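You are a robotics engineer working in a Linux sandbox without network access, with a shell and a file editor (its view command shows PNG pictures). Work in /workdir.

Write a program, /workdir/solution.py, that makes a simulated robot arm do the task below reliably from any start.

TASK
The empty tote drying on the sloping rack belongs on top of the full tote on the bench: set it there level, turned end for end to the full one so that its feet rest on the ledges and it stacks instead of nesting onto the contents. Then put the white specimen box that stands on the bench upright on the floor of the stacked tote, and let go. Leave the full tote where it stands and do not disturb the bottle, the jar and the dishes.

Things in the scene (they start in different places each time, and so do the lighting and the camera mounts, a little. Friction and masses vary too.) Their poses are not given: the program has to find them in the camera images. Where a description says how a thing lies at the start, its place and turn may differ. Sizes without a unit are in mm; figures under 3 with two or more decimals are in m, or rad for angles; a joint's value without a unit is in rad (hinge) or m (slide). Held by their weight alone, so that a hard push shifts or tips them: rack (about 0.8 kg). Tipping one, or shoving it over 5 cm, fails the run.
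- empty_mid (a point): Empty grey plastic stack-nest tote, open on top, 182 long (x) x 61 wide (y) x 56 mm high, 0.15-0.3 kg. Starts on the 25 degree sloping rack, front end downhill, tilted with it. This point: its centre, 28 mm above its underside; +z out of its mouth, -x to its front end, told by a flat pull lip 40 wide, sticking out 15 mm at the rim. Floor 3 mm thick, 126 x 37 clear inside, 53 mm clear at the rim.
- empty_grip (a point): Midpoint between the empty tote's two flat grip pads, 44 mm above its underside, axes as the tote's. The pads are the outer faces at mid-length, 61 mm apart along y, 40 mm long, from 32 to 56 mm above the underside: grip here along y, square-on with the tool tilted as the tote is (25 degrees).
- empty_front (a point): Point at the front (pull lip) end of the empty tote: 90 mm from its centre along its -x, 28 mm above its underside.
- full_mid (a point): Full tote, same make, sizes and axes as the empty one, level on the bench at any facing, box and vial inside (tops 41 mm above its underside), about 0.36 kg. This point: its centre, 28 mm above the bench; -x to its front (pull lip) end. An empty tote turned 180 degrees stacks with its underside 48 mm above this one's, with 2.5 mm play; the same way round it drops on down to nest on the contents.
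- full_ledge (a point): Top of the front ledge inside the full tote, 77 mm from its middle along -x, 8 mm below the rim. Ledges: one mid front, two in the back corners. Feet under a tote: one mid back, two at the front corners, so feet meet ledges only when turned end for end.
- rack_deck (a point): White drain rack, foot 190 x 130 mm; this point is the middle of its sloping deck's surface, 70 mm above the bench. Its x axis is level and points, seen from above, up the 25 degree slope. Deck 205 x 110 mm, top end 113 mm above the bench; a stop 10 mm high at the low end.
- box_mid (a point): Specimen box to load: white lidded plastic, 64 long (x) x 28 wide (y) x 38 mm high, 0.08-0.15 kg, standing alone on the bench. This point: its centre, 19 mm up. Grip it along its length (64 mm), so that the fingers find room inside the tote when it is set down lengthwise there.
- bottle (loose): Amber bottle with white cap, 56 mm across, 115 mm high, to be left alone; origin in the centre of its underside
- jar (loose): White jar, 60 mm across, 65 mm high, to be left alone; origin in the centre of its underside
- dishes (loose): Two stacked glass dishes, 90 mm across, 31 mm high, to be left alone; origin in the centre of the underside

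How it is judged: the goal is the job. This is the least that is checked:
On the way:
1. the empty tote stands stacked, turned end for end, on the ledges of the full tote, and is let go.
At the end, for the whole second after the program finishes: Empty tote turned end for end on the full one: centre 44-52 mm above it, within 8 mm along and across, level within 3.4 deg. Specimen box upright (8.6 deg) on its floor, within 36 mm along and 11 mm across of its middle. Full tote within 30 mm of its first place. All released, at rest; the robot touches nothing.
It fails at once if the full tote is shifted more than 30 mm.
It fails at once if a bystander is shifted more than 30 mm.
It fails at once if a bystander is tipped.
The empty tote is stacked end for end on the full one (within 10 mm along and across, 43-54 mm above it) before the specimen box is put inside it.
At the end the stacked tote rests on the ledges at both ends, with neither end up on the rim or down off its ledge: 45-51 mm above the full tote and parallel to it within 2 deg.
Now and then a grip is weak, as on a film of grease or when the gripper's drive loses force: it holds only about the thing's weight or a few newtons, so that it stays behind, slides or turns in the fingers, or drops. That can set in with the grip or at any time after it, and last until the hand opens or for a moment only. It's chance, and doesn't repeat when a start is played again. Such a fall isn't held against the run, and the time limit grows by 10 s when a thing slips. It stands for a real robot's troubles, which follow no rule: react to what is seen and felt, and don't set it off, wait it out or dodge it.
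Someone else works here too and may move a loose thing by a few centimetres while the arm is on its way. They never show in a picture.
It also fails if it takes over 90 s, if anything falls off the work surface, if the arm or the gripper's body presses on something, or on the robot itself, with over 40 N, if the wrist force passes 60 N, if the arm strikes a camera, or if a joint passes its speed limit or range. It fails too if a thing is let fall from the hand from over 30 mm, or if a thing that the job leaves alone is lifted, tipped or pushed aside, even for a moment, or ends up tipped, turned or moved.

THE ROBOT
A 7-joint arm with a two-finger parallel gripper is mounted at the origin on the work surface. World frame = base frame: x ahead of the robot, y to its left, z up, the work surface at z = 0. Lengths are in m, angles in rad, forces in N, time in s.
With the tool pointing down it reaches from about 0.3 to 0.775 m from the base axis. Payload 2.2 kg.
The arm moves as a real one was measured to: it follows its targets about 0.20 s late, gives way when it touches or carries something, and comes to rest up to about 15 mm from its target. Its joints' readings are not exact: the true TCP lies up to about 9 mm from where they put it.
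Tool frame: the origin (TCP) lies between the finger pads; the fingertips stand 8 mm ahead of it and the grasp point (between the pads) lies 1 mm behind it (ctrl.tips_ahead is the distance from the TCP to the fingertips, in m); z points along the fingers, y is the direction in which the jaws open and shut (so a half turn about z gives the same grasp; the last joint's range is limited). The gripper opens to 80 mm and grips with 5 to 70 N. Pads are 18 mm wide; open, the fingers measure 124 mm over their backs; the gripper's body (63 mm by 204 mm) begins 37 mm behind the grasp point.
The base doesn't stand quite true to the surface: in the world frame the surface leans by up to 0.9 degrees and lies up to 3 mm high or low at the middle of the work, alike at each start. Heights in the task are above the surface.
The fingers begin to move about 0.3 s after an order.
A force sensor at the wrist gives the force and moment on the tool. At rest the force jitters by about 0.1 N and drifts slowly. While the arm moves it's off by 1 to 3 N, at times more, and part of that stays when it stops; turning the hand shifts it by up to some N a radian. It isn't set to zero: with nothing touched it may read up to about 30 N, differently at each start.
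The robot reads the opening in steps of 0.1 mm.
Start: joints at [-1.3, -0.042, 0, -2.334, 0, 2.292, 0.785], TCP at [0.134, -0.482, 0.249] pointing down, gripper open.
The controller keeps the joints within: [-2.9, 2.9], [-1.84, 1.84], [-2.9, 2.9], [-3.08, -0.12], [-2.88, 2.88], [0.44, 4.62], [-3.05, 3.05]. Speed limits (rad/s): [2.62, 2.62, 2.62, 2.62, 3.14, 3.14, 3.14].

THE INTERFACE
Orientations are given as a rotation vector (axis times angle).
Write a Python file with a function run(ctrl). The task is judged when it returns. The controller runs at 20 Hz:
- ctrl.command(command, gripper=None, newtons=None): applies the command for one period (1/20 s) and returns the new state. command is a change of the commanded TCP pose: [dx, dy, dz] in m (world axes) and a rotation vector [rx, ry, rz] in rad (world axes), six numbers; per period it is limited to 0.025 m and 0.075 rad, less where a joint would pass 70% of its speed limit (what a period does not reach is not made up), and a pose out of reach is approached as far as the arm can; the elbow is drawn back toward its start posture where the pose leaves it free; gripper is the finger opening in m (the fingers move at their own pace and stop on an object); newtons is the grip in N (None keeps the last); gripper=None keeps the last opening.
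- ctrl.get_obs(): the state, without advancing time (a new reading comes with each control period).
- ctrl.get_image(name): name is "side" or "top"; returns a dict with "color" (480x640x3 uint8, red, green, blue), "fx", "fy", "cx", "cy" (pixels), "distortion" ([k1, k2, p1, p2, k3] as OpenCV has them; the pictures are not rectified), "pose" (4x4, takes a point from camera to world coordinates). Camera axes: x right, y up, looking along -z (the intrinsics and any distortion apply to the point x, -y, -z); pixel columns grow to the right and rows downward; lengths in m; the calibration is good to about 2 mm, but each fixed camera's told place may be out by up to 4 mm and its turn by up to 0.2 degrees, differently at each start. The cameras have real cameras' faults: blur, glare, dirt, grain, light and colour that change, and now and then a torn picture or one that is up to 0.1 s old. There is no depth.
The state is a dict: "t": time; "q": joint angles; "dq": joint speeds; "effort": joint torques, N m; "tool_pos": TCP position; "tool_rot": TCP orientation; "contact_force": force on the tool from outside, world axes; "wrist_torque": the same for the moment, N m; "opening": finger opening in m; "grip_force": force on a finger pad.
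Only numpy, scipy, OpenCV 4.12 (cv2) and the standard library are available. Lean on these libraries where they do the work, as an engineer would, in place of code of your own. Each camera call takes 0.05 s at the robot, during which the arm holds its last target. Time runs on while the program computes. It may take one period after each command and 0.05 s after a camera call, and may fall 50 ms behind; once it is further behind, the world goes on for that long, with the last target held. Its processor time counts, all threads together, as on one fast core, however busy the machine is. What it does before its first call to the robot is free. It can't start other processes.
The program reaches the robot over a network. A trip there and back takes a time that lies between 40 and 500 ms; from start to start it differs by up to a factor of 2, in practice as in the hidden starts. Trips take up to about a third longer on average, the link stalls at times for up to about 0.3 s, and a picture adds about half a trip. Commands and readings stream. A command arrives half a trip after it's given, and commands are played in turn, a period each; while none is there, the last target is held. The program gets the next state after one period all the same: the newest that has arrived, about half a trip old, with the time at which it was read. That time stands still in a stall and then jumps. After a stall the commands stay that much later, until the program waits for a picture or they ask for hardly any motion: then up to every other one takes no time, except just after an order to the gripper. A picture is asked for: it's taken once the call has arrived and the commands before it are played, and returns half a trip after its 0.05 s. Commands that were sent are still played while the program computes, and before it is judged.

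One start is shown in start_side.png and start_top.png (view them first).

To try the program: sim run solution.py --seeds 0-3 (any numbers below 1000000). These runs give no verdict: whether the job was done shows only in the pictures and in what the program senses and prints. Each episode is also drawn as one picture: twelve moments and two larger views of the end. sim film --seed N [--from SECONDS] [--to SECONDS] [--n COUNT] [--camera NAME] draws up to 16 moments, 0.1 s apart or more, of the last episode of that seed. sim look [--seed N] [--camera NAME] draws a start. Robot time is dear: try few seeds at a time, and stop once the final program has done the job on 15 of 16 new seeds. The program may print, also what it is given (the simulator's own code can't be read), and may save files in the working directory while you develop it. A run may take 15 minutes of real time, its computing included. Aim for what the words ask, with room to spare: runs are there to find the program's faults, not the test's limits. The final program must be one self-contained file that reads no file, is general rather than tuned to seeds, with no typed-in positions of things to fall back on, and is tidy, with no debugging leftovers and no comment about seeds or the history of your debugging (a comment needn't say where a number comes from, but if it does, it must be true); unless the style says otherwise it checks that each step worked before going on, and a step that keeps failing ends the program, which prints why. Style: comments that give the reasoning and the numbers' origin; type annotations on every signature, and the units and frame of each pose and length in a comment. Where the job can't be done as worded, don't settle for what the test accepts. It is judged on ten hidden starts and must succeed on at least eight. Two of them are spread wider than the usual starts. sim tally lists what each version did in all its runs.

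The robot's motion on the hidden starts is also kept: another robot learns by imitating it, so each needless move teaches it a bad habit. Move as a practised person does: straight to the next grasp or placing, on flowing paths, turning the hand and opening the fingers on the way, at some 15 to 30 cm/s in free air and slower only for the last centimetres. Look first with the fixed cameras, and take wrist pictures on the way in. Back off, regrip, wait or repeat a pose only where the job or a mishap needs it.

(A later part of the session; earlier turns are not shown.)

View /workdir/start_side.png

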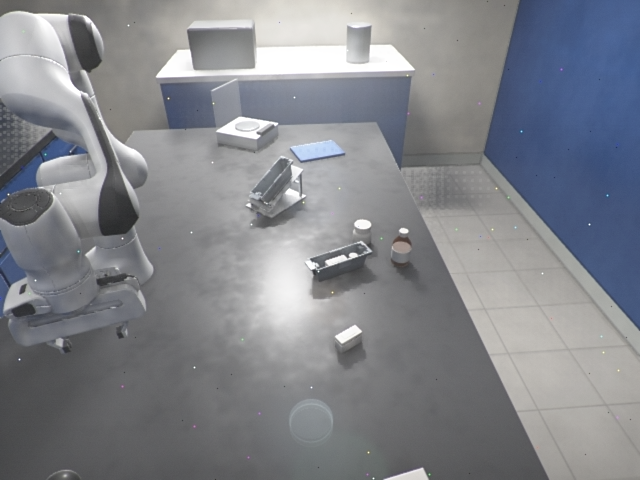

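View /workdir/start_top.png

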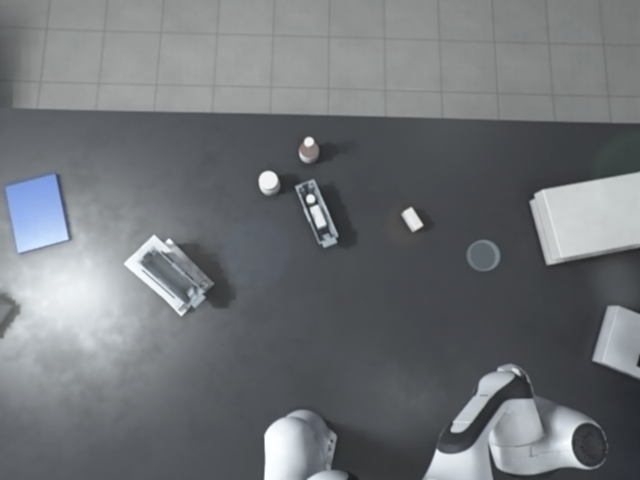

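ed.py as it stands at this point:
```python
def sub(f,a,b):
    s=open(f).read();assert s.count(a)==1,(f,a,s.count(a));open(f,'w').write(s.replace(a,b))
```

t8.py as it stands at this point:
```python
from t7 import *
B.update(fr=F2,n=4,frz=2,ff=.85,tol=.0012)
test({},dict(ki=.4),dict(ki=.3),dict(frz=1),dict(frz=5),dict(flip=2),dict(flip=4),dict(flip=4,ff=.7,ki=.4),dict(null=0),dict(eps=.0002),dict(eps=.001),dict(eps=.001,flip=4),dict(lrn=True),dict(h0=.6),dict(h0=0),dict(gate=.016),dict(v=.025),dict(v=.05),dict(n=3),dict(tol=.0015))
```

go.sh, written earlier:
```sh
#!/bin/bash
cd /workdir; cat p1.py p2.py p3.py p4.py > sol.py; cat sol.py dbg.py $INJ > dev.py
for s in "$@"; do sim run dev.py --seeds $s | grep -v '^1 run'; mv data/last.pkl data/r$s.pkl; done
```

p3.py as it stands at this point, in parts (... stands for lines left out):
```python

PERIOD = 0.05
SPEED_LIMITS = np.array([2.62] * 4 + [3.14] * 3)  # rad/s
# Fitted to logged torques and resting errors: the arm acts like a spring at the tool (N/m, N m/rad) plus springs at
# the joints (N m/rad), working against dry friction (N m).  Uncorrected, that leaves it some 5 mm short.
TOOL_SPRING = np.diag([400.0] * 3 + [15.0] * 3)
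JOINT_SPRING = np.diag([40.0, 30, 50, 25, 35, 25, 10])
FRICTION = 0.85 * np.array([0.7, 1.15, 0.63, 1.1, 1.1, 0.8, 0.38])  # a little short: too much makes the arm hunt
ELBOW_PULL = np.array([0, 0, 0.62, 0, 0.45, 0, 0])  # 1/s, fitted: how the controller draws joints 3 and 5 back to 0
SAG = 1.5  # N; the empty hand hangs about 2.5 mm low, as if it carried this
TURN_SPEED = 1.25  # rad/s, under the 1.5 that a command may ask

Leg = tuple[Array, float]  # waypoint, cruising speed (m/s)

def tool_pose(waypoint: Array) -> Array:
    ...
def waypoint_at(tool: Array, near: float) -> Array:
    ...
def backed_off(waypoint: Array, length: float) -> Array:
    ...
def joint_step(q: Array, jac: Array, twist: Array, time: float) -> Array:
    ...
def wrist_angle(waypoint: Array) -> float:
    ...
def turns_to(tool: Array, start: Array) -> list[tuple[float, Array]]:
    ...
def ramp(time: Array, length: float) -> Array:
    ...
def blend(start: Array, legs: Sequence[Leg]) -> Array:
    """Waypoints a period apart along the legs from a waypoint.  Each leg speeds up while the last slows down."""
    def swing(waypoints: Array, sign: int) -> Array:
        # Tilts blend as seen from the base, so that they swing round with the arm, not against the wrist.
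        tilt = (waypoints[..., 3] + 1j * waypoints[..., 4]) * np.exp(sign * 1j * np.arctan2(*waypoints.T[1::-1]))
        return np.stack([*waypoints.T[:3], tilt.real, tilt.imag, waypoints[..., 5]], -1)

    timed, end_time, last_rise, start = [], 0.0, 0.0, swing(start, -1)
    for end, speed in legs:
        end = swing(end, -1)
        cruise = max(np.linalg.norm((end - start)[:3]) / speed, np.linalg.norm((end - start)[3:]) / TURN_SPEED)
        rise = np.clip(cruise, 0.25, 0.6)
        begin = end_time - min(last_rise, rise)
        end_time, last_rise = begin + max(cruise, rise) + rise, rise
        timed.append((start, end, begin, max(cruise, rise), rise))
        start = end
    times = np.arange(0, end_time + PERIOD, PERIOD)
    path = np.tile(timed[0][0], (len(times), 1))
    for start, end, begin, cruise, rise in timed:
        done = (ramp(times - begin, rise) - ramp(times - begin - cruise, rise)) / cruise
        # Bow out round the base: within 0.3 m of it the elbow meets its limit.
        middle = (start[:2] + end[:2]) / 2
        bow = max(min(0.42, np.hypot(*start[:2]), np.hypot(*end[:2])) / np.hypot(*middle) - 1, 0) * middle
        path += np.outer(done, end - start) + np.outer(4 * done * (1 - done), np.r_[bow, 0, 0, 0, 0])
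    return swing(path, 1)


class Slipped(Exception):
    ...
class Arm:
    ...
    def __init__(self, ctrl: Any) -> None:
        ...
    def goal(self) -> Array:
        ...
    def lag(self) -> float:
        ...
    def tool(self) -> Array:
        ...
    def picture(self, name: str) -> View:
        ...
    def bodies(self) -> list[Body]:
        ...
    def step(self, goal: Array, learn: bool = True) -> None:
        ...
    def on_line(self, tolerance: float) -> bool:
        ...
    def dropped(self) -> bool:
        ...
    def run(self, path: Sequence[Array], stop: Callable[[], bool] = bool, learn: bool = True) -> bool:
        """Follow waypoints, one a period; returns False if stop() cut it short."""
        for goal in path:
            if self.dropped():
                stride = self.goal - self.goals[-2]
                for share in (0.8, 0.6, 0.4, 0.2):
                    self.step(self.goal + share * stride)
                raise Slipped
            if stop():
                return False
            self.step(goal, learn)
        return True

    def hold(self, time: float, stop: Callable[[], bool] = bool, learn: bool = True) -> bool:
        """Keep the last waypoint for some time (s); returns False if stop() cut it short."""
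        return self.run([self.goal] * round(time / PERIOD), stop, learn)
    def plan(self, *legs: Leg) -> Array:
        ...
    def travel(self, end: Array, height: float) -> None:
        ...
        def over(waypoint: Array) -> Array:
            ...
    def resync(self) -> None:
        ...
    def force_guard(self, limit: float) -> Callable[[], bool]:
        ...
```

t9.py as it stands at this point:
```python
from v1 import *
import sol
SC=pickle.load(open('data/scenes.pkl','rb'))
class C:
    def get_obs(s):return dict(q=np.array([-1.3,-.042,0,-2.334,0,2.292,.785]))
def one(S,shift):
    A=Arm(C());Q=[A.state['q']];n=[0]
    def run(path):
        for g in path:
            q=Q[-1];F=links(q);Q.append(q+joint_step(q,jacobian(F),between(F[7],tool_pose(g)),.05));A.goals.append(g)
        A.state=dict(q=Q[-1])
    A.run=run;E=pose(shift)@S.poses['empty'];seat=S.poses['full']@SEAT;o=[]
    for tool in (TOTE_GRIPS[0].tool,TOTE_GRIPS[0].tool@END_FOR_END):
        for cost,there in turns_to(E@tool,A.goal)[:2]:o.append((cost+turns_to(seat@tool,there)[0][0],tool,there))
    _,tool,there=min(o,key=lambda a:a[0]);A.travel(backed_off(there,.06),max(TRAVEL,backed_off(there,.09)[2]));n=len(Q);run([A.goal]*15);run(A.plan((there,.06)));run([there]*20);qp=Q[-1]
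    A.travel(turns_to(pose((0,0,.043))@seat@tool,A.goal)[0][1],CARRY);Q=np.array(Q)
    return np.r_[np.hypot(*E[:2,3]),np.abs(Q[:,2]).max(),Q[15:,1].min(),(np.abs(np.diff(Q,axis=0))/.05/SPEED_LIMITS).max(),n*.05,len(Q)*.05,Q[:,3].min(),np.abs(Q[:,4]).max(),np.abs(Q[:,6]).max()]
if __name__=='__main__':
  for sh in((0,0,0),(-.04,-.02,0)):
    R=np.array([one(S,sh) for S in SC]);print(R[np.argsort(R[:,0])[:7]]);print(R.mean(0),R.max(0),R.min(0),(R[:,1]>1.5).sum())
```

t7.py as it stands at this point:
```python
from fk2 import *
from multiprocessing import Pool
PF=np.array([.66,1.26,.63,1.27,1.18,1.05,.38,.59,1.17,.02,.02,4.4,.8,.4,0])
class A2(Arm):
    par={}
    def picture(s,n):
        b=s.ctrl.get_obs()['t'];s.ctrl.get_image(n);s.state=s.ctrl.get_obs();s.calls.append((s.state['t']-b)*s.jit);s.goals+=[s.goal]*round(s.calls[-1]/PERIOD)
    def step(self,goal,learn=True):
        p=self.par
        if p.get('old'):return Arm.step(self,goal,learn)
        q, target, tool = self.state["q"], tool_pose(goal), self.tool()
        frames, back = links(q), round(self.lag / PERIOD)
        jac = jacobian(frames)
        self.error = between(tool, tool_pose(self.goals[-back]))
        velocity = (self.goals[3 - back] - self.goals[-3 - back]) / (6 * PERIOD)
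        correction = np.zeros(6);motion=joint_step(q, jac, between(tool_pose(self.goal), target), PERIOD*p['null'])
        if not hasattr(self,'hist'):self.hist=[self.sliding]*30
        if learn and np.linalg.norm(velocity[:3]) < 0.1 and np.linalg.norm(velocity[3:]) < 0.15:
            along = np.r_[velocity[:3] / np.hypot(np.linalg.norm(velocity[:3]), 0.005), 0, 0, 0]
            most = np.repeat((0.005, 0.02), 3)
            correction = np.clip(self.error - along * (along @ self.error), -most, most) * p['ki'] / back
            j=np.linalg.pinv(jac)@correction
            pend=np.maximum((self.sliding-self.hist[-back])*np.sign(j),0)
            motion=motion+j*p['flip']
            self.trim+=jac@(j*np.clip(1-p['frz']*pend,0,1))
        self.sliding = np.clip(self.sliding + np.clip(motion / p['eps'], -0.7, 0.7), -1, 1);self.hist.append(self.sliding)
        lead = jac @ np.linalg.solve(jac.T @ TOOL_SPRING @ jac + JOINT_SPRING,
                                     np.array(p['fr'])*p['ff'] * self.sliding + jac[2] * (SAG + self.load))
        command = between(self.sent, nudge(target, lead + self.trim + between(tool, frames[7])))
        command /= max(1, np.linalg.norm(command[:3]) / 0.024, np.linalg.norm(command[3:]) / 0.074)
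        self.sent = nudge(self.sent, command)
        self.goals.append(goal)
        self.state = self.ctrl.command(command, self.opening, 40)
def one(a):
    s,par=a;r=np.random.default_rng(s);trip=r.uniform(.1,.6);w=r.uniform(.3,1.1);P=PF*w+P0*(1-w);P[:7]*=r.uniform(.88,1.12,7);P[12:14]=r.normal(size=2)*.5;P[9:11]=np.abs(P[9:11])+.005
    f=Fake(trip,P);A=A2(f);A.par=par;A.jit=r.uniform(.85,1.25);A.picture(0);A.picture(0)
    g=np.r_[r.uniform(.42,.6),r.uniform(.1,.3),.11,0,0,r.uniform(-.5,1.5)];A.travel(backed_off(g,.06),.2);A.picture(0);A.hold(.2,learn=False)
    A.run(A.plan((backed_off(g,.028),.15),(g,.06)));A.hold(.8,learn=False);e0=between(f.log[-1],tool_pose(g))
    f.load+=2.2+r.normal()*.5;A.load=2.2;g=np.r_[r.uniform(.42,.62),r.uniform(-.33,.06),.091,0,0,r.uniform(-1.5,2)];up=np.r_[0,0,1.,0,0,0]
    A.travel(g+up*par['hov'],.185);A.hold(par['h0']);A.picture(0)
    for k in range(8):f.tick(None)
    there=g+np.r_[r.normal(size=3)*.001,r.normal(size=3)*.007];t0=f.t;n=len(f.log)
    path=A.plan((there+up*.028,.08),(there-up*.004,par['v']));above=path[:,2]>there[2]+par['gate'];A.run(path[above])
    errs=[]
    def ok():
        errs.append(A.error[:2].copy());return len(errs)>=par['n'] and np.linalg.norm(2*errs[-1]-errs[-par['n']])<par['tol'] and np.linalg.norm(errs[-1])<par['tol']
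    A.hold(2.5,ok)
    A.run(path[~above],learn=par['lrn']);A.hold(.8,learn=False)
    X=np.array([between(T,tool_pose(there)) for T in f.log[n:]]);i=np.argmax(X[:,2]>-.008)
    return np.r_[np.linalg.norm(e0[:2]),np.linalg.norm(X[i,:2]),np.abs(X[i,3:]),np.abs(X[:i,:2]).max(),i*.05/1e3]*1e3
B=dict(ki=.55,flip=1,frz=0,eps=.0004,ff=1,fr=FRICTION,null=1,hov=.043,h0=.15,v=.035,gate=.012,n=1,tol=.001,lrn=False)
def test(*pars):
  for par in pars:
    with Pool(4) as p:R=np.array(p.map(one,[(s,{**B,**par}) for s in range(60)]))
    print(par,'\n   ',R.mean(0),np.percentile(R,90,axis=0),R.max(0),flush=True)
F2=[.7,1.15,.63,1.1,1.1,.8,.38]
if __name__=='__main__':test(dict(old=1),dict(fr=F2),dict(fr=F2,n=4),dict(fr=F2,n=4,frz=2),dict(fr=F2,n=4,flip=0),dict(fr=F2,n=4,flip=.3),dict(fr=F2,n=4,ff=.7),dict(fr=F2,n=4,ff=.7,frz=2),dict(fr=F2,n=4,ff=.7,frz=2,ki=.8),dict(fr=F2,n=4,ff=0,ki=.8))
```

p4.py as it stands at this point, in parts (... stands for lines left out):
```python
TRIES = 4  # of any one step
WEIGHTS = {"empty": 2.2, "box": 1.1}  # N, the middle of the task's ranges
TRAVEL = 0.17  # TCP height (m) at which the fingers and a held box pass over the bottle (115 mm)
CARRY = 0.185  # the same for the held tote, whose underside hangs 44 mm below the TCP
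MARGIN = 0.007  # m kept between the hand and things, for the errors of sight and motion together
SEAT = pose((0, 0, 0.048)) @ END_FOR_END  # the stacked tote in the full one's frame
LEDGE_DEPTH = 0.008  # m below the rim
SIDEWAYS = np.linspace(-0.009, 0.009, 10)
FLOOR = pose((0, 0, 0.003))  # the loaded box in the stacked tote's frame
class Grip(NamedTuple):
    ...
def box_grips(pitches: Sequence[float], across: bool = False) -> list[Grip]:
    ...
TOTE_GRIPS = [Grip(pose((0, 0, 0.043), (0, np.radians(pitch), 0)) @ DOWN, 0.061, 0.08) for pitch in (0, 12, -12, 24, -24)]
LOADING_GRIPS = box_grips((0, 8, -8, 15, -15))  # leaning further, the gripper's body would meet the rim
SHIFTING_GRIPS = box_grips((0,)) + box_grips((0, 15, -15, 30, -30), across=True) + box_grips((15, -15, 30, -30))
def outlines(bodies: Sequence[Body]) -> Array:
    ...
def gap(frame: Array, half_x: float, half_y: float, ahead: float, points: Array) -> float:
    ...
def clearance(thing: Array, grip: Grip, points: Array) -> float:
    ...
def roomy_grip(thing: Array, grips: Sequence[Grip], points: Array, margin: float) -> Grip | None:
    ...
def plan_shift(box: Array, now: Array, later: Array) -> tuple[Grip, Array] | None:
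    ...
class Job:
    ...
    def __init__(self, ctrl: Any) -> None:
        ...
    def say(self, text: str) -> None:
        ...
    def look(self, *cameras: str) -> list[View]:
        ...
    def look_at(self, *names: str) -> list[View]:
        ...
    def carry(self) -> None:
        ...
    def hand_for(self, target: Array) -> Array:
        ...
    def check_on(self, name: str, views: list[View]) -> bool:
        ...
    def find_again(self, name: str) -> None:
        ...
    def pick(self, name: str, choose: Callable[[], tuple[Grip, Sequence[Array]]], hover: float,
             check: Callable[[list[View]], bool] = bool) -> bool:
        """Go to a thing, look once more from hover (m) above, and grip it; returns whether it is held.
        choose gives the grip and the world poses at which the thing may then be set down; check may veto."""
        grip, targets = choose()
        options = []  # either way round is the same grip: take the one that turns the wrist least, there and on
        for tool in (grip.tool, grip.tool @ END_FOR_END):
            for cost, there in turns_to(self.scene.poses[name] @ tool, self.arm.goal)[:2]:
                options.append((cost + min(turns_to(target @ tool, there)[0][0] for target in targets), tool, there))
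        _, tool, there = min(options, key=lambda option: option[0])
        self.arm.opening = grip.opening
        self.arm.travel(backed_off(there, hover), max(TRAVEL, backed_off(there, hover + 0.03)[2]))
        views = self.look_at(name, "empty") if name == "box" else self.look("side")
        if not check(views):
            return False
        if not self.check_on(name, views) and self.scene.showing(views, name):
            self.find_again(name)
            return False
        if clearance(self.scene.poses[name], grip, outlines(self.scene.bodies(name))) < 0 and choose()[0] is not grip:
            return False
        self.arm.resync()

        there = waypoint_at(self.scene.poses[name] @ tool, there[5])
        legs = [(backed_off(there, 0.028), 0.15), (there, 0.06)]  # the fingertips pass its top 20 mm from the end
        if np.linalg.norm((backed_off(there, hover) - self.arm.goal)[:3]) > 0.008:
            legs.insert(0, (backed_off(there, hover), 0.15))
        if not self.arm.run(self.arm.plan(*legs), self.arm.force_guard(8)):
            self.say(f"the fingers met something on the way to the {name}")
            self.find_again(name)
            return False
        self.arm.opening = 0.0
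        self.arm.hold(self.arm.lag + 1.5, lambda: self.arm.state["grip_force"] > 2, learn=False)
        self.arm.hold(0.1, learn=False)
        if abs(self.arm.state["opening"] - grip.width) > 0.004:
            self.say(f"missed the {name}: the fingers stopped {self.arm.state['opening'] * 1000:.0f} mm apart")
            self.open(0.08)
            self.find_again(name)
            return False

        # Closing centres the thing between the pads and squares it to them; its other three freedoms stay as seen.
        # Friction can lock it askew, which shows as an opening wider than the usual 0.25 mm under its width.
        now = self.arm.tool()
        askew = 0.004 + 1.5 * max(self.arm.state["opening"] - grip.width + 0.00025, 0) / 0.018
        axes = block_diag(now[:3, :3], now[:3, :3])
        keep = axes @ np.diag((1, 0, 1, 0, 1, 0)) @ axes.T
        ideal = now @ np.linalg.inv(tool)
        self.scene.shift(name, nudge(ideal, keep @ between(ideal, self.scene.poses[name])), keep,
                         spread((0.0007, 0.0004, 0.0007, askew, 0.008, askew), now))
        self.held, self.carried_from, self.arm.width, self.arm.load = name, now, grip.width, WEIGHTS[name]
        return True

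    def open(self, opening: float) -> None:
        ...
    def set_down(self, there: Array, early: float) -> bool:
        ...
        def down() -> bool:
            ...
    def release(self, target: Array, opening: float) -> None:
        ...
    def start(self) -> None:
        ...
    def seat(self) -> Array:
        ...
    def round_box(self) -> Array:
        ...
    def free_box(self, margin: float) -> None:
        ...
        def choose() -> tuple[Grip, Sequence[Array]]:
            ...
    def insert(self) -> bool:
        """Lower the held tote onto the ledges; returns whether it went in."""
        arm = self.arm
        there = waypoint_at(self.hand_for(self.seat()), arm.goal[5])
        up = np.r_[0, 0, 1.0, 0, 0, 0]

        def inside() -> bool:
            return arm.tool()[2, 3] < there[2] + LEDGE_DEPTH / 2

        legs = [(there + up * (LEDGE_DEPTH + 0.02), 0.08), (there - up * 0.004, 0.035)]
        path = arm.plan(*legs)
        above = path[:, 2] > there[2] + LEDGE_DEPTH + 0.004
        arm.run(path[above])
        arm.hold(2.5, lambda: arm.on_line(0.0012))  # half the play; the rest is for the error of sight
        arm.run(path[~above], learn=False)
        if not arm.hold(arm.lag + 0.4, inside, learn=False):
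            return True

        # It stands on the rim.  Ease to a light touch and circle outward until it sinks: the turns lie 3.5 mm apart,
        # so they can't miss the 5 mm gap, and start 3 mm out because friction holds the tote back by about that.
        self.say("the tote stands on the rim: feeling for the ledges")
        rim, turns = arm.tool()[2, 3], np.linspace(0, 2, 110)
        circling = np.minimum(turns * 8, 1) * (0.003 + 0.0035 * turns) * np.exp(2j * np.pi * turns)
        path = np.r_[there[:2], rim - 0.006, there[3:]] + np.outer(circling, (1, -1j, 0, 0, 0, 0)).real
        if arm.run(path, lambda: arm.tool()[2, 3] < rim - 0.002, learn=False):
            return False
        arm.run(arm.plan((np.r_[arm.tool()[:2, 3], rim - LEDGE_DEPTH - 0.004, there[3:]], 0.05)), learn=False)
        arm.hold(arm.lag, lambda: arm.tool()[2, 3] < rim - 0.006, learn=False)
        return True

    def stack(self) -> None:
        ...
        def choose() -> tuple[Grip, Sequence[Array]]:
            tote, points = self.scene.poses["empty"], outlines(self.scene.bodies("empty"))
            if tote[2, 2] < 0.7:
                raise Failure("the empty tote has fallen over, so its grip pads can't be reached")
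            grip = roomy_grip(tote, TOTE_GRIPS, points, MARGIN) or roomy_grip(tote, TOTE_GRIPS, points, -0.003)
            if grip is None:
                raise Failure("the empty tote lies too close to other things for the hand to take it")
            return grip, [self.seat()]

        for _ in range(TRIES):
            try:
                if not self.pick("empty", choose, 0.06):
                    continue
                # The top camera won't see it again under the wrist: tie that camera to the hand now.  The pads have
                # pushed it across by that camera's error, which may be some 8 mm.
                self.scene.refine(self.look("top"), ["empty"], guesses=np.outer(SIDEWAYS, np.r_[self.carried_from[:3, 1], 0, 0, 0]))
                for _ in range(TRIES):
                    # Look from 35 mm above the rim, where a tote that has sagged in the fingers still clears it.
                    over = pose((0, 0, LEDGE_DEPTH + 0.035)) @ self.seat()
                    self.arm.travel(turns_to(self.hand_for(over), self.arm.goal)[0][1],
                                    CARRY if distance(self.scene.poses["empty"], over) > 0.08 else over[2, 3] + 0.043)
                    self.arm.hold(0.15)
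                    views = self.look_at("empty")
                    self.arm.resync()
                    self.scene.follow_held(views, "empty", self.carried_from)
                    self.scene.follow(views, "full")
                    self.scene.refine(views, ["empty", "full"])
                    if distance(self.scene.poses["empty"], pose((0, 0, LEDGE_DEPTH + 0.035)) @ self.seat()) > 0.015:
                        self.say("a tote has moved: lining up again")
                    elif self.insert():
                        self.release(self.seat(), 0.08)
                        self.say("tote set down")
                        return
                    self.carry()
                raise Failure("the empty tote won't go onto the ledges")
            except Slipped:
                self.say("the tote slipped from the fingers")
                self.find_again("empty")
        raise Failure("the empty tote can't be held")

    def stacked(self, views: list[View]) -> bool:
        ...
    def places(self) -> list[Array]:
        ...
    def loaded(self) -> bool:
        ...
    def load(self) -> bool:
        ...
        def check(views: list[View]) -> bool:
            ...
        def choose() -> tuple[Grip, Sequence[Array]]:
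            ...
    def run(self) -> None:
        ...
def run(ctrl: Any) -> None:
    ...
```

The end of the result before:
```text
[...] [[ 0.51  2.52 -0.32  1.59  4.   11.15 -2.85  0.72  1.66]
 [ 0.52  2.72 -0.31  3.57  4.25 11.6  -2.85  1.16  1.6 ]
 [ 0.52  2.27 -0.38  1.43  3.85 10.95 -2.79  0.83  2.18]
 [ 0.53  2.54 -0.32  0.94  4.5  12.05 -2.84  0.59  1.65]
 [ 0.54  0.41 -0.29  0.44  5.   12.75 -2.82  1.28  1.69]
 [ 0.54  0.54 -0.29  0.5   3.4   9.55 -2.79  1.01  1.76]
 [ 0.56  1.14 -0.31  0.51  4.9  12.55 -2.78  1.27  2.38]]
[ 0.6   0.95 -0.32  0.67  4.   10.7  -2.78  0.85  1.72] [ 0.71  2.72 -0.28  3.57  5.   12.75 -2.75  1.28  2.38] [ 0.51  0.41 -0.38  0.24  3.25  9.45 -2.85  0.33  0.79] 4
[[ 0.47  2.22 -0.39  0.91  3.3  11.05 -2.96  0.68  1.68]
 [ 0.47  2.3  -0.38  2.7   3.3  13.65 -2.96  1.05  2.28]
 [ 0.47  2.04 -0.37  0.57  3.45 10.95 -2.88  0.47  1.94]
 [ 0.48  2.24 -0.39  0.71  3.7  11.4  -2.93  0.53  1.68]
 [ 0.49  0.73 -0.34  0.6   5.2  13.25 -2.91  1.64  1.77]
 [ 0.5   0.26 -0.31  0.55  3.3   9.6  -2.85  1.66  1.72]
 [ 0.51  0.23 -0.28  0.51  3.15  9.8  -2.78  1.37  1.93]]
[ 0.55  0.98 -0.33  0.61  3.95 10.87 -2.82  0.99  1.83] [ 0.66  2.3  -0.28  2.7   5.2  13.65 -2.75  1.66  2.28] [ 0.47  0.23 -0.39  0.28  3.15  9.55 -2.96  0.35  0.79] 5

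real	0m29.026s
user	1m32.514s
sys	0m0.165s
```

```bash
cd /workdir; export OPENBLAS_NUM_THREADS=1; cat > t10.py <<'E'
import t9,sol,inspect
from t9 import *
from multiprocessing import Pool
src=inspect.getsource(sol.blend)
def f(a):
    k,sh,(bow,pw)=a
    s=src.replace("max(min(0.42, np.hypot(*start[:2]), np.hypot(*end[:2])) / np.hypot(*middle) - 1, 0)",bow).replace("np.outer(done, end - start)",f"done[:,None]**np.array([1,1,1,*[({pw}) ** np.sign(np.hypot(*end[3:5])-np.hypot(*start[3:5]))]*2,1])*(end-start)")
    exec(s,sol.__dict__);return one(SC[k],sh)
arc="(np.hypot(*start[:2])+np.hypot(*end[:2]))/2/np.hypot(*middle)-1"
if __name__=='__main__':
  for v in [(f"({arc})*{k}",pw) for k in(.6,1,1.2) for pw in(1,2,3)]:
    with Pool(4) as p:R=np.array(p.map(f,[(k,sh,v) for k in range(24) for sh in((0,0,0),(-.04,-.02,0),(-.06,.03,0))]))
    print(v[0][-5:],v[1],R.mean(0),R.max(0),(R[:,1]>1.5).sum(),(R[:,3]>.65).sum())
E
python3 t10.py
```

```text
)*0.6 1 [ 0.57  0.97 -0.33  0.56  3.97 10.8  -2.79  0.91  1.79] [ 0.71  2.72 -0.19  2.81  5.15 13.5  -2.6   1.73  2.4 ] 14 9
)*0.6 2 [ 0.57  0.95 -0.3   0.62  3.96 10.83 -2.73  0.9   1.8 ] [ 0.71  2.72 -0.16  3.66  5.2  13.75 -2.53  1.74  2.38] 14 10
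)*0.6 3 [ 0.57  0.94 -0.28  0.7   3.95 10.93 -2.69  0.9   1.8 ] [ 0.71  2.72 -0.15  6.42  5.2  14.15 -2.5   1.74  2.61] 13 12
-1)*1 1 [ 0.57  0.85 -0.14  0.55  3.91 10.72 -2.61  0.92  1.81] [ 0.71  2.72 -0.06  3.5   5.2  13.45 -2.41  1.75  2.59] 11 9
-1)*1 2 [ 0.57  0.86 -0.12  0.57  3.91 10.77 -2.59  0.91  1.82] [ 0.71  2.72 -0.04  2.89  5.2  14.   -2.37  1.75  2.59] 11 10
-1)*1 3 [ 0.57  0.88 -0.12  0.75  3.91 10.91 -2.59  0.9   1.82] [ 0.71  2.72 -0.03  7.02  5.25 14.85 -2.37  1.75  2.59] 12 13
)*1.2 1 [ 0.57  0.75 -0.09  0.52  3.9  10.68 -2.58  0.95  1.84] [ 0.71  2.3  -0.02  2.69  5.2  13.5  -2.36  1.76  2.75] 7 7
)*1.2 2 [ 0.57  0.82 -0.08  0.63  3.91 10.77 -2.57  0.92  1.83] [ 0.71  2.72  0.01  5.44  5.3  14.8  -2.34  1.76  2.75] 10 9
)*1.2 3 [ 0.57  0.84 -0.08  1.2   3.91 10.88 -2.57  0.92  1.83] [ 0.71  3.14  0.01 35.81  5.35 14.6  -2.34  1.76  2.76] 10 11
```

```bash
cd /workdir; export OPENBLAS_NUM_THREADS=1; sed -i 's/Q=np.array(Q)$/Q=np.array(Q);one.Q=Q/' t9.py; cat > t11.py <<'E'
from t10 import *
R=np.array([f((k,(0,0,0),(f"({arc})*1.2",1))) for k in range(24)]);print(R[np.argsort(R[:,0])[:8]]);
R=np.array([f((k,(-.04,-.02,0),(f"({arc})*1.2",1))) for k in range(24)]);k=R[:,3].argmax();print(k,f((k,(-.04,-.02,0),(f"({arc})*1.2",1))))
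for q in one.Q[::7]:print(q,links(q)[7][:3,3])
print(np.array([[*S.poses['rack'][:2,3],np.arctan2(*S.poses['rack'][1::-1,0])] for S in SC]).T)
E
python3 t11.py
```

```text
[[ 0.51  1.33 -0.16  1.31  4.1  10.5  -2.79  1.61  2.42]
 [ 0.52  1.25 -0.14  1.49  4.3  11.8  -2.79  1.65  2.34]
 [ 0.52  0.71 -0.11  0.39  3.55 10.1  -2.66  1.35  2.59]
 [ 0.53  0.88 -0.13  0.53  4.7  10.85 -2.74  1.47  2.38]
 [ 0.54  0.57 -0.09  0.49  5.2  12.95 -2.7   1.32  1.74]
 [ 0.54  0.75 -0.05  0.51  3.4   9.6  -2.65  0.85  1.8 ]
 [ 0.56  0.63 -0.04  0.51  3.85 11.4  -2.57  1.24  2.37]
 [ 0.56  0.59 -0.02  0.52  3.25  9.9  -2.56  0.88  1.95]]
21 [ 0.47  2.3  -0.3   2.69  3.3  13.5  -2.92  1.05  2.2 ]
[-1.3  -0.04  0.   -2.33  0.    2.29  0.79] [ 0.13 -0.48  0.25]
[-1.26 -0.04  0.03 -2.35  0.02  2.3   0.77] [ 0.17 -0.47  0.24]
[-1.14 -0.04  0.14 -2.39  0.01  2.4   0.79] [ 0.27 -0.42  0.24]
[-1.01 -0.05  0.24 -2.44  0.01  2.52  0.78] [ 0.36 -0.35  0.23]
[-0.87 -0.08  0.31 -2.53  0.01  2.64  0.75] [ 0.42 -0.26  0.22]
[-0.71 -0.14  0.37 -2.65  0.05  2.77  0.7 ] [ 0.44 -0.16  0.21]
[-0.47 -0.22  0.42 -2.79  0.15  2.91  0.65] [ 0.44 -0.04  0.2 ]
[-0.12 -0.27  0.45 -2.9   0.28  3.04  0.65] [0.4 0.1 0.2]
[ 0.11 -0.24  0.48 -2.92  0.31  3.13  0.73] [0.37 0.19 0.19]
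[-0.16 -0.11  0.72 -2.89  0.16  3.24  0.83] [0.38 0.2  0.17]
[-0.18 -0.11  0.73 -2.89  0.12  3.24  0.87] [0.38 0.2  0.16]
[-0.18 -0.11  0.73 -2.89  0.09  3.24  0.89] [0.38 0.2  0.16]
[-0.2  -0.11  0.74 -2.89  0.06  3.24  0.91] [0.38 0.2  0.16]
[-0.33 -0.1   0.86 -2.89  0.04  3.26  0.93] [0.38 0.2  0.16]
[-0.58 -0.08  1.11 -2.88  0.04  3.28  0.93] [0.38 0.2  0.15]
[-0.98 -0.07  1.5  -2.87  0.02  3.3   0.94] [0.38 0.2  0.15]
[-1.38 -0.09  1.86 -2.86 -0.12  3.32  1.06] [0.39 0.2  0.14]
[-1.63 -0.12  2.08 -2.84 -0.29  3.34  1.19] [0.39 0.21 0.14]
[-1.8  -0.16  2.21 -2.81 -0.44  3.37  1.32] [0.39 0.21 0.13]
[-1.91 -0.23  2.3  -2.77 -0.57  3.41  1.44] [0.4  0.21 0.11]
[-1.92 -0.27  2.29 -2.75 -0.65  3.43  1.53] [0.4  0.21 0.11]
[-1.9  -0.28  2.26 -2.74 -0.72  3.43  1.59] [0.4  0.21 0.11]
[-1.88 -0.29  2.23 -2.73 -0.77  3.44  1.64] [0.4  0.21 0.11]
[-1.87 -0.3   2.2  -2.72 -0.82  3.44  1.68] [0.4  0.21 0.11]
[-1.83 -0.27  2.15 -2.73 -0.86  3.42  1.71] [0.4  0.21 0.12]
[-1.66 -0.18  1.99 -2.77 -0.86  3.36  1.68] [0.39 0.21 0.13]
[-1.03 -0.08  1.34 -2.79 -0.98  3.26  1.74] [0.38 0.2  0.15]
[ 0.07 -0.12  0.29 -2.87 -0.63  3.19  1.41] [0.38 0.2  0.17]
[ 0.27 -0.17  0.09 -2.88 -0.49  3.14  1.23] [0.38 0.18 0.18]
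[ 0.3  -0.17 -0.02 -2.86 -0.45  3.09  1.02] [0.4  0.15 0.18]
[ 0.33 -0.13 -0.15 -2.8  -0.39  3.03  0.69] [0.43 0.11 0.18]
[ 0.34 -0.09 -0.26 -2.72 -0.28  2.96  0.29] [0.46 0.05 0.18]
[ 0.3  -0.03 -0.32 -2.63 -0.16  2.89 -0.1 ] [ 0.48 -0.    0.19]
[ 0.22  0.03 -0.34 -2.54 -0.06  2.8  -0.49] [ 0.5  -0.06  0.18]
[ 0.09  0.1  -0.33 -2.42  0.02  2.7  -0.93] [ 0.51 -0.13  0.18]
[-0.09  0.19 -0.31 -2.27  0.08  2.55 -1.45] [ 0.51 -0.22  0.18]
[-0.29  0.27 -0.28 -2.12  0.11  2.41 -1.98] [ 0.49 -0.31  0.18]
[-0.39  0.33 -0.24 -2.08  0.12  2.39 -2.19] [ 0.47 -0.34  0.17]
[-0.43  0.4  -0.21 -2.09  0.13  2.47 -2.2 ] [ 0.47 -0.34  0.13]
[[ 0.54  0.51  0.51  0.53  0.59  0.61  0.45  0.52  0.48  0.57  0.46  0.4   0.4   0.5   0.45  0.46  0.6   0.48  0.42  0.49  0.41  0.46  0.53  0.52]
 [ 0.25  0.32  0.38  0.34  0.29  0.27  0.39  0.41  0.38  0.36  0.23  0.4   0.35  0.23  0.37  0.25  0.39  0.32  0.37  0.41  0.36  0.23  0.17  0.37]
 [ 0.3   0.31  0.39  0.33  0.07  0.02  0.52  0.61  0.98  0.34  0.24  0.31  0.44  0.64  1.02 -0.11  0.86  0.52  0.19  0.73  0.48  0.39  0.71  0.38]]
```

```bash
cd /workdir; export OPENBLAS_NUM_THREADS=1; python3 - <<'E'
from ed import sub
sub('p3.py','''        cruise = max(np.linalg.norm((end - start)[:3]) / speed, np.linalg.norm((end - start)[3:]) / TURN_SPEED)
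''','''        # Bow out round the base: within about 0.5 m of it the upper arm stands upright and the shoulder has to spin.
        middle = (start[:3] + end[:3]) * (0.5, 0.5, 0)
        radius, round_radius = np.linalg.norm(middle), (np.hypot(*start[:2]) + np.hypot(*end[:2])) / 2
        bow = min(max(0.52 - radius, 0), 1.25 * (round_radius - radius)) * middle / radius
        length = np.linalg.norm([*(end - start)[:3], *(2.3 * bow)])  # about that of a parabola
        cruise = max(length / speed, np.linalg.norm((end - start)[3:]) / TURN_SPEED)
''')
sub('p3.py','timed.append((start, end, begin,','timed.append((start, end, bow, begin,')
sub('p3.py','for start, end, begin, cruise, rise in timed','for start, end, bow, begin, cruise, rise in timed')
sub('p3.py','''        # Bow out round the base: within 0.3 m of it the elbow meets its limit.
        middle = (start[:2] + end[:2]) / 2
        bow = max(min(0.42, np.hypot(*start[:2]), np.hypot(*end[:2])) / np.hypot(*middle) - 1, 0) * middle
''','')
sub('p3.py','np.r_[bow, 0, 0, 0, 0]','np.r_[bow, 0, 0, 0]')
s=open('t7.py').read()
s=s.replace("if p.get('old'):return Arm.step(self,goal,learn)","if p.get('old'):Arm.step(self,goal,learn);self.error=self.errors[-1];return\n        if isinstance(self.sliding,list):self.sliding=np.zeros(7)")
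s=s.replace("-most, most) * p['ki'] / back","-most, most) * p['ki'] / back*np.array([1,1,p['kz'],p['kr'],p['kr'],p['kr']])")
s=s.replace("PF=np.array([.66,1.26,.63,1.27,1.18,1.05,.38,.59,1.17,.02,.02,4.4,.8,.4,0])","PF=np.array([.66,1.26,.63,1.27,1.18,1.05,.38,.59,1.17,.02,.02,4.4,.8,.4,0]);P0=np.array([.75,1.5,.9,1.05,1.3,.9,.41,.88,1.3,.02,.02,4,0,0,0])")
s=s.replace("w=r.uniform(.3,1.1)","w=r.uniform(0,1)").replace("P[12:14]=r.normal(size=2)*.5","P[12:14]=r.normal(size=2)*.5+(.7,.2)").replace("f=Fake(trip,P);","f=Fake(trip,P);f.load=2.2;").replace("trip=r.uniform(.1,.6)","trip=r.uniform(.2,.55)")
s=s.replace("<par['tol'] and np.linalg.norm(errs[-1])<par['tol']","<par['tol']+par['gr']*len(errs)*.05 and np.linalg.norm(errs[-1])<par['tol']+par['gr']*len(errs)*.05").replace("lrn=False)","lrn=False,kz=1,kr=1,gr=0)")
open('t7.py','w').write(s)
E
cat p1.py p2.py p3.py p4.py > sol.py; python3 t9.py | tail -9;cat > t8.py <<'E'
from t7 import *
B.update(fr=F2,n=4,frz=2,ff=.85,tol=.0012,flip=1.5)
F3=np.array([.62,1.25,.62,1.15,1.15,.9,.36])
test({});B.update(fr=F3,ff=1)
test({},dict(ff=.9),dict(kz=0),dict(kz=.4),dict(kr=.4),dict(kr=0),dict(kz=.3,kr=.4,ki=.75),dict(ki=.75),dict(gr=.0005),dict(h0=.5),dict(hov=.06),dict(v=.025))
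E
python3 t8.py
```

```text
[ 0.6   0.6  -0.1   0.42  4.35 10.97 -2.57  0.9   1.81] [ 0.71  1.03 -0.04  0.93  5.35 13.   -2.47  1.65  2.58] [ 0.51  0.46 -0.15  0.24  3.55  9.75 -2.79  0.17  0.79] 0
[[ 0.47  2.21 -0.29  0.91  3.85 11.6  -2.93  0.68  1.68]
 [ 0.47  2.3  -0.3   2.79  3.8  14.15 -2.93  1.06  2.2 ]
 [ 0.47  1.15 -0.28  0.54  4.05 10.85 -2.83  1.54  2.72]
 [ 0.48  2.23 -0.3   0.71  4.6  12.4  -2.88  0.55  1.69]
 [ 0.49  1.02 -0.22  0.6   5.2  13.45 -2.85  1.66  1.87]
 [ 0.5   0.4  -0.16  0.54  3.7  10.05 -2.77  1.66  1.72]
 [ 0.51  0.43 -0.1   0.51  3.45 10.1  -2.67  1.34  1.93]]
[ 0.55  0.83 -0.14  0.58  4.3  11.21 -2.66  1.04  1.86] [ 0.66  2.3  -0.06  2.79  5.2  14.15 -2.45  1.66  2.72] [ 0.47  0.4  -0.3   0.28  3.45  9.85 -2.93  0.16  0.79] 3
{} 
    [1.51 0.48 2.34 1.71 2.12 3.2  2.12] [2.98 0.89 5.07 3.31 4.46 5.44 2.86] [3.65 1.5  7.01 6.18 7.02 8.14 3.8 ]
{} 
    [1.3  0.69 1.93 2.57 1.59 2.85 1.89] [2.5  1.09 4.56 5.04 3.47 4.46 2.5 ] [ 3.17  3.09 10.97 14.37  4.32  7.87  3.55]
{'ff': 0.9} 
    [1.42 0.59 2.27 2.1  1.88 3.   2.  ] [2.74 0.9  5.06 3.72 4.14 4.91 2.75] [ 3.44  2.97 10.26 14.08  5.75  7.86  4.  ]
{'kz': 0} 
    [1.25 1.03 2.21 5.28 1.54 2.85 1.53] [ 2.4   2.28  5.11 14.11  3.75  4.49  1.85] [ 3.04  3.09 12.19 19.25  6.2   7.87  2.45]
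{'kz': 0.4} 
    [1.27 0.94 1.97 4.25 1.6  2.85 1.69] [ 2.41  1.81  4.41 12.42  3.74  4.48  2.06] [ 3.09  3.05 11.88 19.88  5.97  7.81  3.7 ]
{'kr': 0.4} 
    [1.18 0.6  2.39 5.5  1.52 2.82 1.93] [ 2.13  1.04  4.66 10.89  2.97  4.46  2.55] [ 2.82  1.24  6.75 13.07  4.39  7.98  3.95]
{'kr': 0} 
    [1.15 0.74 2.83 6.56 1.98 2.78 1.92] [ 1.93  1.24  5.59 13.62  3.9   4.47  2.42] [ 2.62  1.73 10.62 16.6   6.04  8.02  3.55]
{'kz': 0.3, 'kr': 0.4, 'ki': 0.75} 
    [1.22 0.95 2.77 7.46 1.89 2.76 1.62] [ 2.4   1.96  5.75 17.29  3.66  4.42  1.97] [ 3.75  2.88  9.55 21.84  7.04  7.85  3.7 ]
{'ki': 0.75} 
    [1.38 1.   1.77 3.63 1.95 2.74 1.87] [2.81 1.52 4.43 7.43 4.64 4.46 2.6 ] [ 4.33  3.16 12.15 21.93  6.6   7.88  3.35]
{'gr': 0.0005} 
    [1.3  0.71 1.96 3.   1.58 2.85 1.8 ] [2.5  1.13 4.52 5.63 3.3  4.46 2.35] [ 3.17  3.09 10.97 14.37  5.12  7.87  2.6 ]
{'h0': 0.5} 
    [1.3  0.62 1.77 2.16 1.29 2.53 1.91] [2.5  1.12 3.53 4.12 2.5  4.06 2.55] [ 3.17  2.61 11.71 12.87  3.93  7.5   3.75]
{'hov': 0.06} 
    [1.3  0.67 1.75 1.62 1.68 2.65 2.22] [2.5  1.31 3.6  3.45 3.12 3.77 2.86] [3.17 1.77 7.21 6.33 7.69 7.85 4.1 ]
{'v': 0.025} 
    [1.3  0.56 1.54 2.35 1.32 2.86 2.11] [2.5  1.01 3.16 4.49 2.77 4.46 2.8 ] [3.17 1.43 5.55 8.91 4.62 7.87 3.7 ]
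```

```bash
cd /workdir; export OPENBLAS_NUM_THREADS=1; python3 - <<'E'
from ed import sub
sub('p3.py','FRICTION = 0.85 * np.array([0.7, 1.15, 0.63, 1.1, 1.1, 0.8, 0.38])  # a little short: too much makes the arm hunt','FRICTION = np.array([0.6, 1.2, 0.6, 1.1, 1.1, 0.85, 0.35])  # a little under the fit: too much makes the arm hunt')
sub('p4.py','(there - up * 0.004, 0.035)]','(there - up * 0.004, 0.03)]')
sub('p4.py','''        arm.hold(2.5, lambda: arm.on_line(0.0012))  # half the play; the rest is for the error of sight
''','''        for tolerance in (0.0012, 0.0016, 0.002):  # half the 2.5 mm play is best: the rest is for the error of sight
            arm.hold(0.7, lambda: arm.on_line(tolerance))
''')
sub('p4.py','''            return True

        # It stands''','''            return True
        if arm.tool()[2, 3] > there[2] + LEDGE_DEPTH + 0.005:
            return False  # higher than the rim: it has moved in the fingers

        # It stands''')
sub('p4.py','rim - 0.006, there[3:]] + np.outer','rim - 0.007, there[3:]] + np.outer')
sub('p4.py','''        views = self.look_at(name, "empty") if name == "box" else self.look("side")
''','''        views = self.look_at(name, "empty") if name == "box" else self.look("side")
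        others = outlines(self.scene.bodies(name))
        room = clearance(self.scene.poses[name], grip, others)
''')
sub('p4.py','''        if clearance(self.scene.poses[name], grip, outlines(self.scene.bodies(name))) < 0 and choose()[0] is not grip:
            return False
''','''        if clearance(self.scene.poses[name], grip, others) < min(MARGIN, room) - 0.004:
            return False  # it has been moved up to something
''')
sub('p4.py','''                self.say("the tote slipped from the fingers")
                self.find_again("empty")
''','''                self.say("the tote slipped from the fingers")
                self.find_again("empty")
                if distance(self.scene.poses["empty"], self.seat()) < 0.005:
                    return  # it fell into place, which is checked before the box is taken
''')
E
./go.sh 30 31 32 33
```

```text
seed 30: ran (32.64 s, 2.39 s of it while the program computed)
  peaks (forces smoothed over 0.04 s; joint_speed as a share of its limit): {'wrist_N': 6.17, 'joint_speed': 0.34}
  printed:
          6.8 follow empty stayed side 0.75/1272 [0. 0. 0. 0. 0. 0.]
          refine ['side'] empty [ 0.1  0.  -0.   0.3 -0.1  1. ]
          9.0 pick empty True [-0.6 -0.6 -0.3  0.4  2.5  0.9] 0.06075 [ 0.6  0.3  0.1 -2.3 -1.3  3.1  2.2]
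          refine ['top'] empty [-0.2 -0.1 -0.   1.6 -1.7 -0. ]
          13.4 follow empty moved side 0.68/1241 [  2.   -2.2  -8.4 -33.1 -30.    0.4]
          13.4 follow full stayed side 0.72/1580 [0. 0. 0. 0. 0. 0.]
          refine ['side'] empty [ 0.4 -0.4 -0.  -1.3 -3.   0.5] full [ 0.2  0.  -0.  -0.   0.  -0.4]
          17.3 insert True [-2.2  0.3 -1.8  0.6  7.  -0.2] [ 1.9 -7.9  9.2] lag 0.56 [-1.4 -1.6 -1.3  1.2  0.2 -3.4]
     18.0 s  tote set down
          refine ['top', 'side'] empty [ 0.6 -0.4 -0.1  0.4 -0.1  6.3]
          stacked True [-0.9 -1.2 -0.1  0.3  0.2  6.1] top 0.86/2027 side 0.81/2186
          21.8 follow box stayed top 0.00/0 side 0.86/450 [0. 0. 0. 0. 0. 0.]
          refine ['top', 'side'] box [-0.2  0.1  0.   0.  -0.   0.6]
          24.4 pick box True [-0.4 -0.6 -2.4  3.4  2.  -0.4] 0.06372 [ 0.1  0.6  0.1 -2.1 -0.1  2.7 -0.2]
          27.3 follow empty stayed side 0.74/1967 [0. 0. 0. 0. 0. 0.]
          refine ['side'] empty [-0.  -0.  -0.  -0.  -0.2 -0.7]
          29.1 set_down True [-2.8 -0.4  1.3]
          confirms True side 0.92/281
     31.1 s  done: the totes are stacked and the box stands inside
seed 30 drawn, picture: /workdir/pics/film_40_30.png
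seed 31: ran (33.26 s, 3.09 s of it while the program computed)
  peaks (forces smoothed over 0.04 s; joint_speed as a share of its limit): {'wrist_N': 6.96, 'joint_speed': 0.42}; upsets: ['box was moved 18 mm at 20.5 s']
  printed:
          7.2 follow empty stayed side 0.42/1196 [0. 0. 0. 0. 0. 0.]
          refine ['side'] empty [-0.   0.1  0.  -0.3 -1.   0.8]
          9.5 pick empty True [ 0.5  1.1 -0.5  4.9 -1.8  1.4] 0.06075 [ 0.3  0.5  0.2 -2.1 -0.2  3.1 -2.3]
          refine ['top'] empty [ 0.5  0.4  0.1 -3.   3.4 -0.6]
          14.8 follow empty stayed top 0.51/365 side 0.29/995 [0. 0. 0. 0. 0. 0.]
          14.8 follow full stayed top 0.81/134 side 0.53/1442 [0. 0. 0. 0. 0. 0.]
          refine ['top', 'side'] empty [-0.9  0.2  0.4 -3.3 -1.8  4.4] full [ 0.6 -0.4 -0.   0.  -0.   1. ]
          18.2 insert True [-0.3 -0.7  1.1 -1.5  1.7  1. ] [-12.1  -5.    0.4] lag 0.53 [ 0.  -1.6  0.3 -0.  -0.6 -1.7]
     18.8 s  tote set down
          refine ['top', 'side'] empty [ 2.3  0.4 -0.2 -1.  -0.1 -1.7]
          stacked True [-1.2  1.7 -0.2  0.8 -0.7 -0.6] top 0.72/1969 side 0.49/959
          22.0 follow box moved top 0.00/0 side 0.74/751 [ -0.7  18.1   0.1  -0.4   1.5 -14.4]
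     22.0 s  the box has moved
          refine ['top', 'side'] box [-0.4 -0.   0.   0.  -0.  -5.4]
          24.7 pick box True [-1.2  0.1 -1.4 -1.2  9.9  3.3] 0.06372 [-0.6  0.7 -0.  -1.8  0.   2.6 -1.5]
          27.9 follow empty stayed side 0.44/1664 [0. 0. 0. 0. 0. 0.]
          refine ['side'] empty [-0.1 -0.  -0.   0.1  0.1  0.2]
          29.8 set_down True [-2.4  1.6  0.4]
          confirms True side 0.33/309
     31.8 s  done: the totes are stacked and the box stands inside
seed 31 drawn, picture: /workdir/pics/film_41_31.png
seed 32: ran (32.35 s, 1.86 s of it while the program computed)
  peaks (forces smoothed over 0.04 s; joint_speed as a share of its limit): {'wrist_N': 7.31, 'joint_speed': 0.68}
  printed:
          6.0 follow empty stayed side 0.62/1381 [0. 0. 0. 0. 0. 0.]
          refine ['side'] empty [-0.1  0.  -0.  -0.3 -0.2  0.1]
          8.3 pick empty True [ 0.6 -0.1 -0.4  0.6 -1.6 -1.1] 0.06075 [ 0.4  0.3  0.1 -2.6  0.1  3.3  0.7]
          refine ['top'] empty [-1.  -0.1  0.  -0.8 -1.9 -0.1]
          13.4 follow empty stayed side 0.48/1083 [0. 0. 0. 0. 0. 0.]
          13.4 follow full stayed side 0.70/1758 [0. 0. 0. 0. 0. 0.]
          refine ['side'] empty [-1.1  0.5  0.8 -1.  -4.5  1. ] full [-0.8 -0.7  0.  -0.   0.1 -0.7]
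     13.4 s  a tote has moved: lining up again
          15.0 follow empty stayed side 0.64/1101 [0. 0. 0. 0. 0. 0.]
          15.0 follow full stayed side 0.78/1813 [0. 0. 0. 0. 0. 0.]
          refine ['side'] empty [-0.2  0.4  0.4  1.3  4.3 -0.2] full [-0.2 -0.1  0.  -0.  -0.  -0.2]
          17.4 insert True [0.6 0.3 1.3 2.4 6.  0.8] [-1.6 -1.5 22.1] lag 0.53 [-10.9  10.9  -0.9   5.6  -4.3  23.2]
     18.0 s  tote set down
          refine ['top', 'side'] empty [ 0.3  0.1  0.2 -0.8  0.6 13.9]
          stacked True [ 0.4  0.8  0.2 -1.1  0.3 14.8] top 0.69/1491 side 0.72/2143
          21.1 follow box stayed top 0.00/0 side 0.82/505 [0. 0. 0. 0. 0. 0.]
          refine ['top', 'side'] box [-0.1 -0.1 -0.   0.  -0.1  0.9]
          23.7 pick box True [ 0.5 -0.9  0.9  0.7 -2.   0.3] 0.06372 [-0.   0.7  0.1 -1.9 -0.1  2.6  0.1]
          26.6 follow empty stayed side 0.70/2039 [0. 0. 0. 0. 0. 0.]
          refine ['side'] empty [ 0.1 -0.  -0.  -0.1  0.3 -1.1]
          28.6 set_down True [-2.5  0.7  0.5]
          confirms True side 0.38/236
     30.9 s  done: the totes are stacked and the box stands inside
seed 32 drawn, picture: /workdir/pics/film_42_32.png
seed 33: ran (31.3 s, 2.16 s of it while the program computed)
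  peaks (forces smoothed over 0.04 s; joint_speed as a share of its limit): {'wrist_N': 6.36, 'joint_speed': 0.3}; upsets: ['box was moved 18 mm at 18.7 s']
  printed:
          6.1 follow empty stayed side 0.52/1236 [0. 0. 0. 0. 0. 0.]
          refine ['side'] empty [ 0.1 -0.2 -0.  -1.1 -1.5  0. ]
          8.5 pick empty True [ 0.6  1.3 -0.1  5.3 -1.3  3.5] 0.06075 [ 0.5  0.6  0.  -2.  -0.4  3.1  1.2]
          refine ['top'] empty [ 0.1  0.1  0.  -0.1  0.5  0.2]
          12.8 follow empty stayed top 0.32/518 side 0.38/651 [0. 0. 0. 0. 0. 0.]
          12.8 follow full stayed top 0.65/235 side 0.63/698 [0. 0. 0. 0. 0. 0.]
          refine ['top', 'side'] empty [-0.6 -1.3 -0.8  1.2 -2.2 -0.5] full [ 1.5  0.1 -0.   0.1  0.   0.1]
          15.9 insert True [ 0.3 -0.1  2.  -0.8  0.6 -0.3] [0.4 0.1 7.5] lag 0.51 [ 2.3 -0.8  0.7  1.  -8.5 -2.3]
     16.7 s  tote set down
          refine ['top', 'side'] empty [ 1.   1.   0.  -0.3  0.9 -7. ]
          stacked True [-1.   1.4  0.  -0.8 -0.3 -7.3] top 0.68/1989 side 0.00/0
          20.1 follow box moved top 0.00/0 side 0.96/681 [17.6  2.1 -0.   0.   0.1 -7.5]
     20.1 s  the box has moved
          refine ['top', 'side'] box [0.1 0.1 0.  0.1 0.1 2.5]
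          22.8 pick box True [ 1.5  0.1 -0.7  0.3 -1.2  1.1] 0.06372 [-0.3  0.9 -0.  -1.5  0.   2.4  1.6]
          26.0 follow empty stayed side 0.46/809 [0. 0. 0. 0. 0. 0.]
          refine ['side'] empty [ 0.5 -0.  -0.  -0.  -0.6  4. ]
          27.8 set_down True [-2.9  0.9  1.2]
          confirms True side 0.46/256
     29.9 s  done: the totes are stacked and the box stands inside
seed 33 drawn, picture: /workdir/pics/film_43_33.png
```

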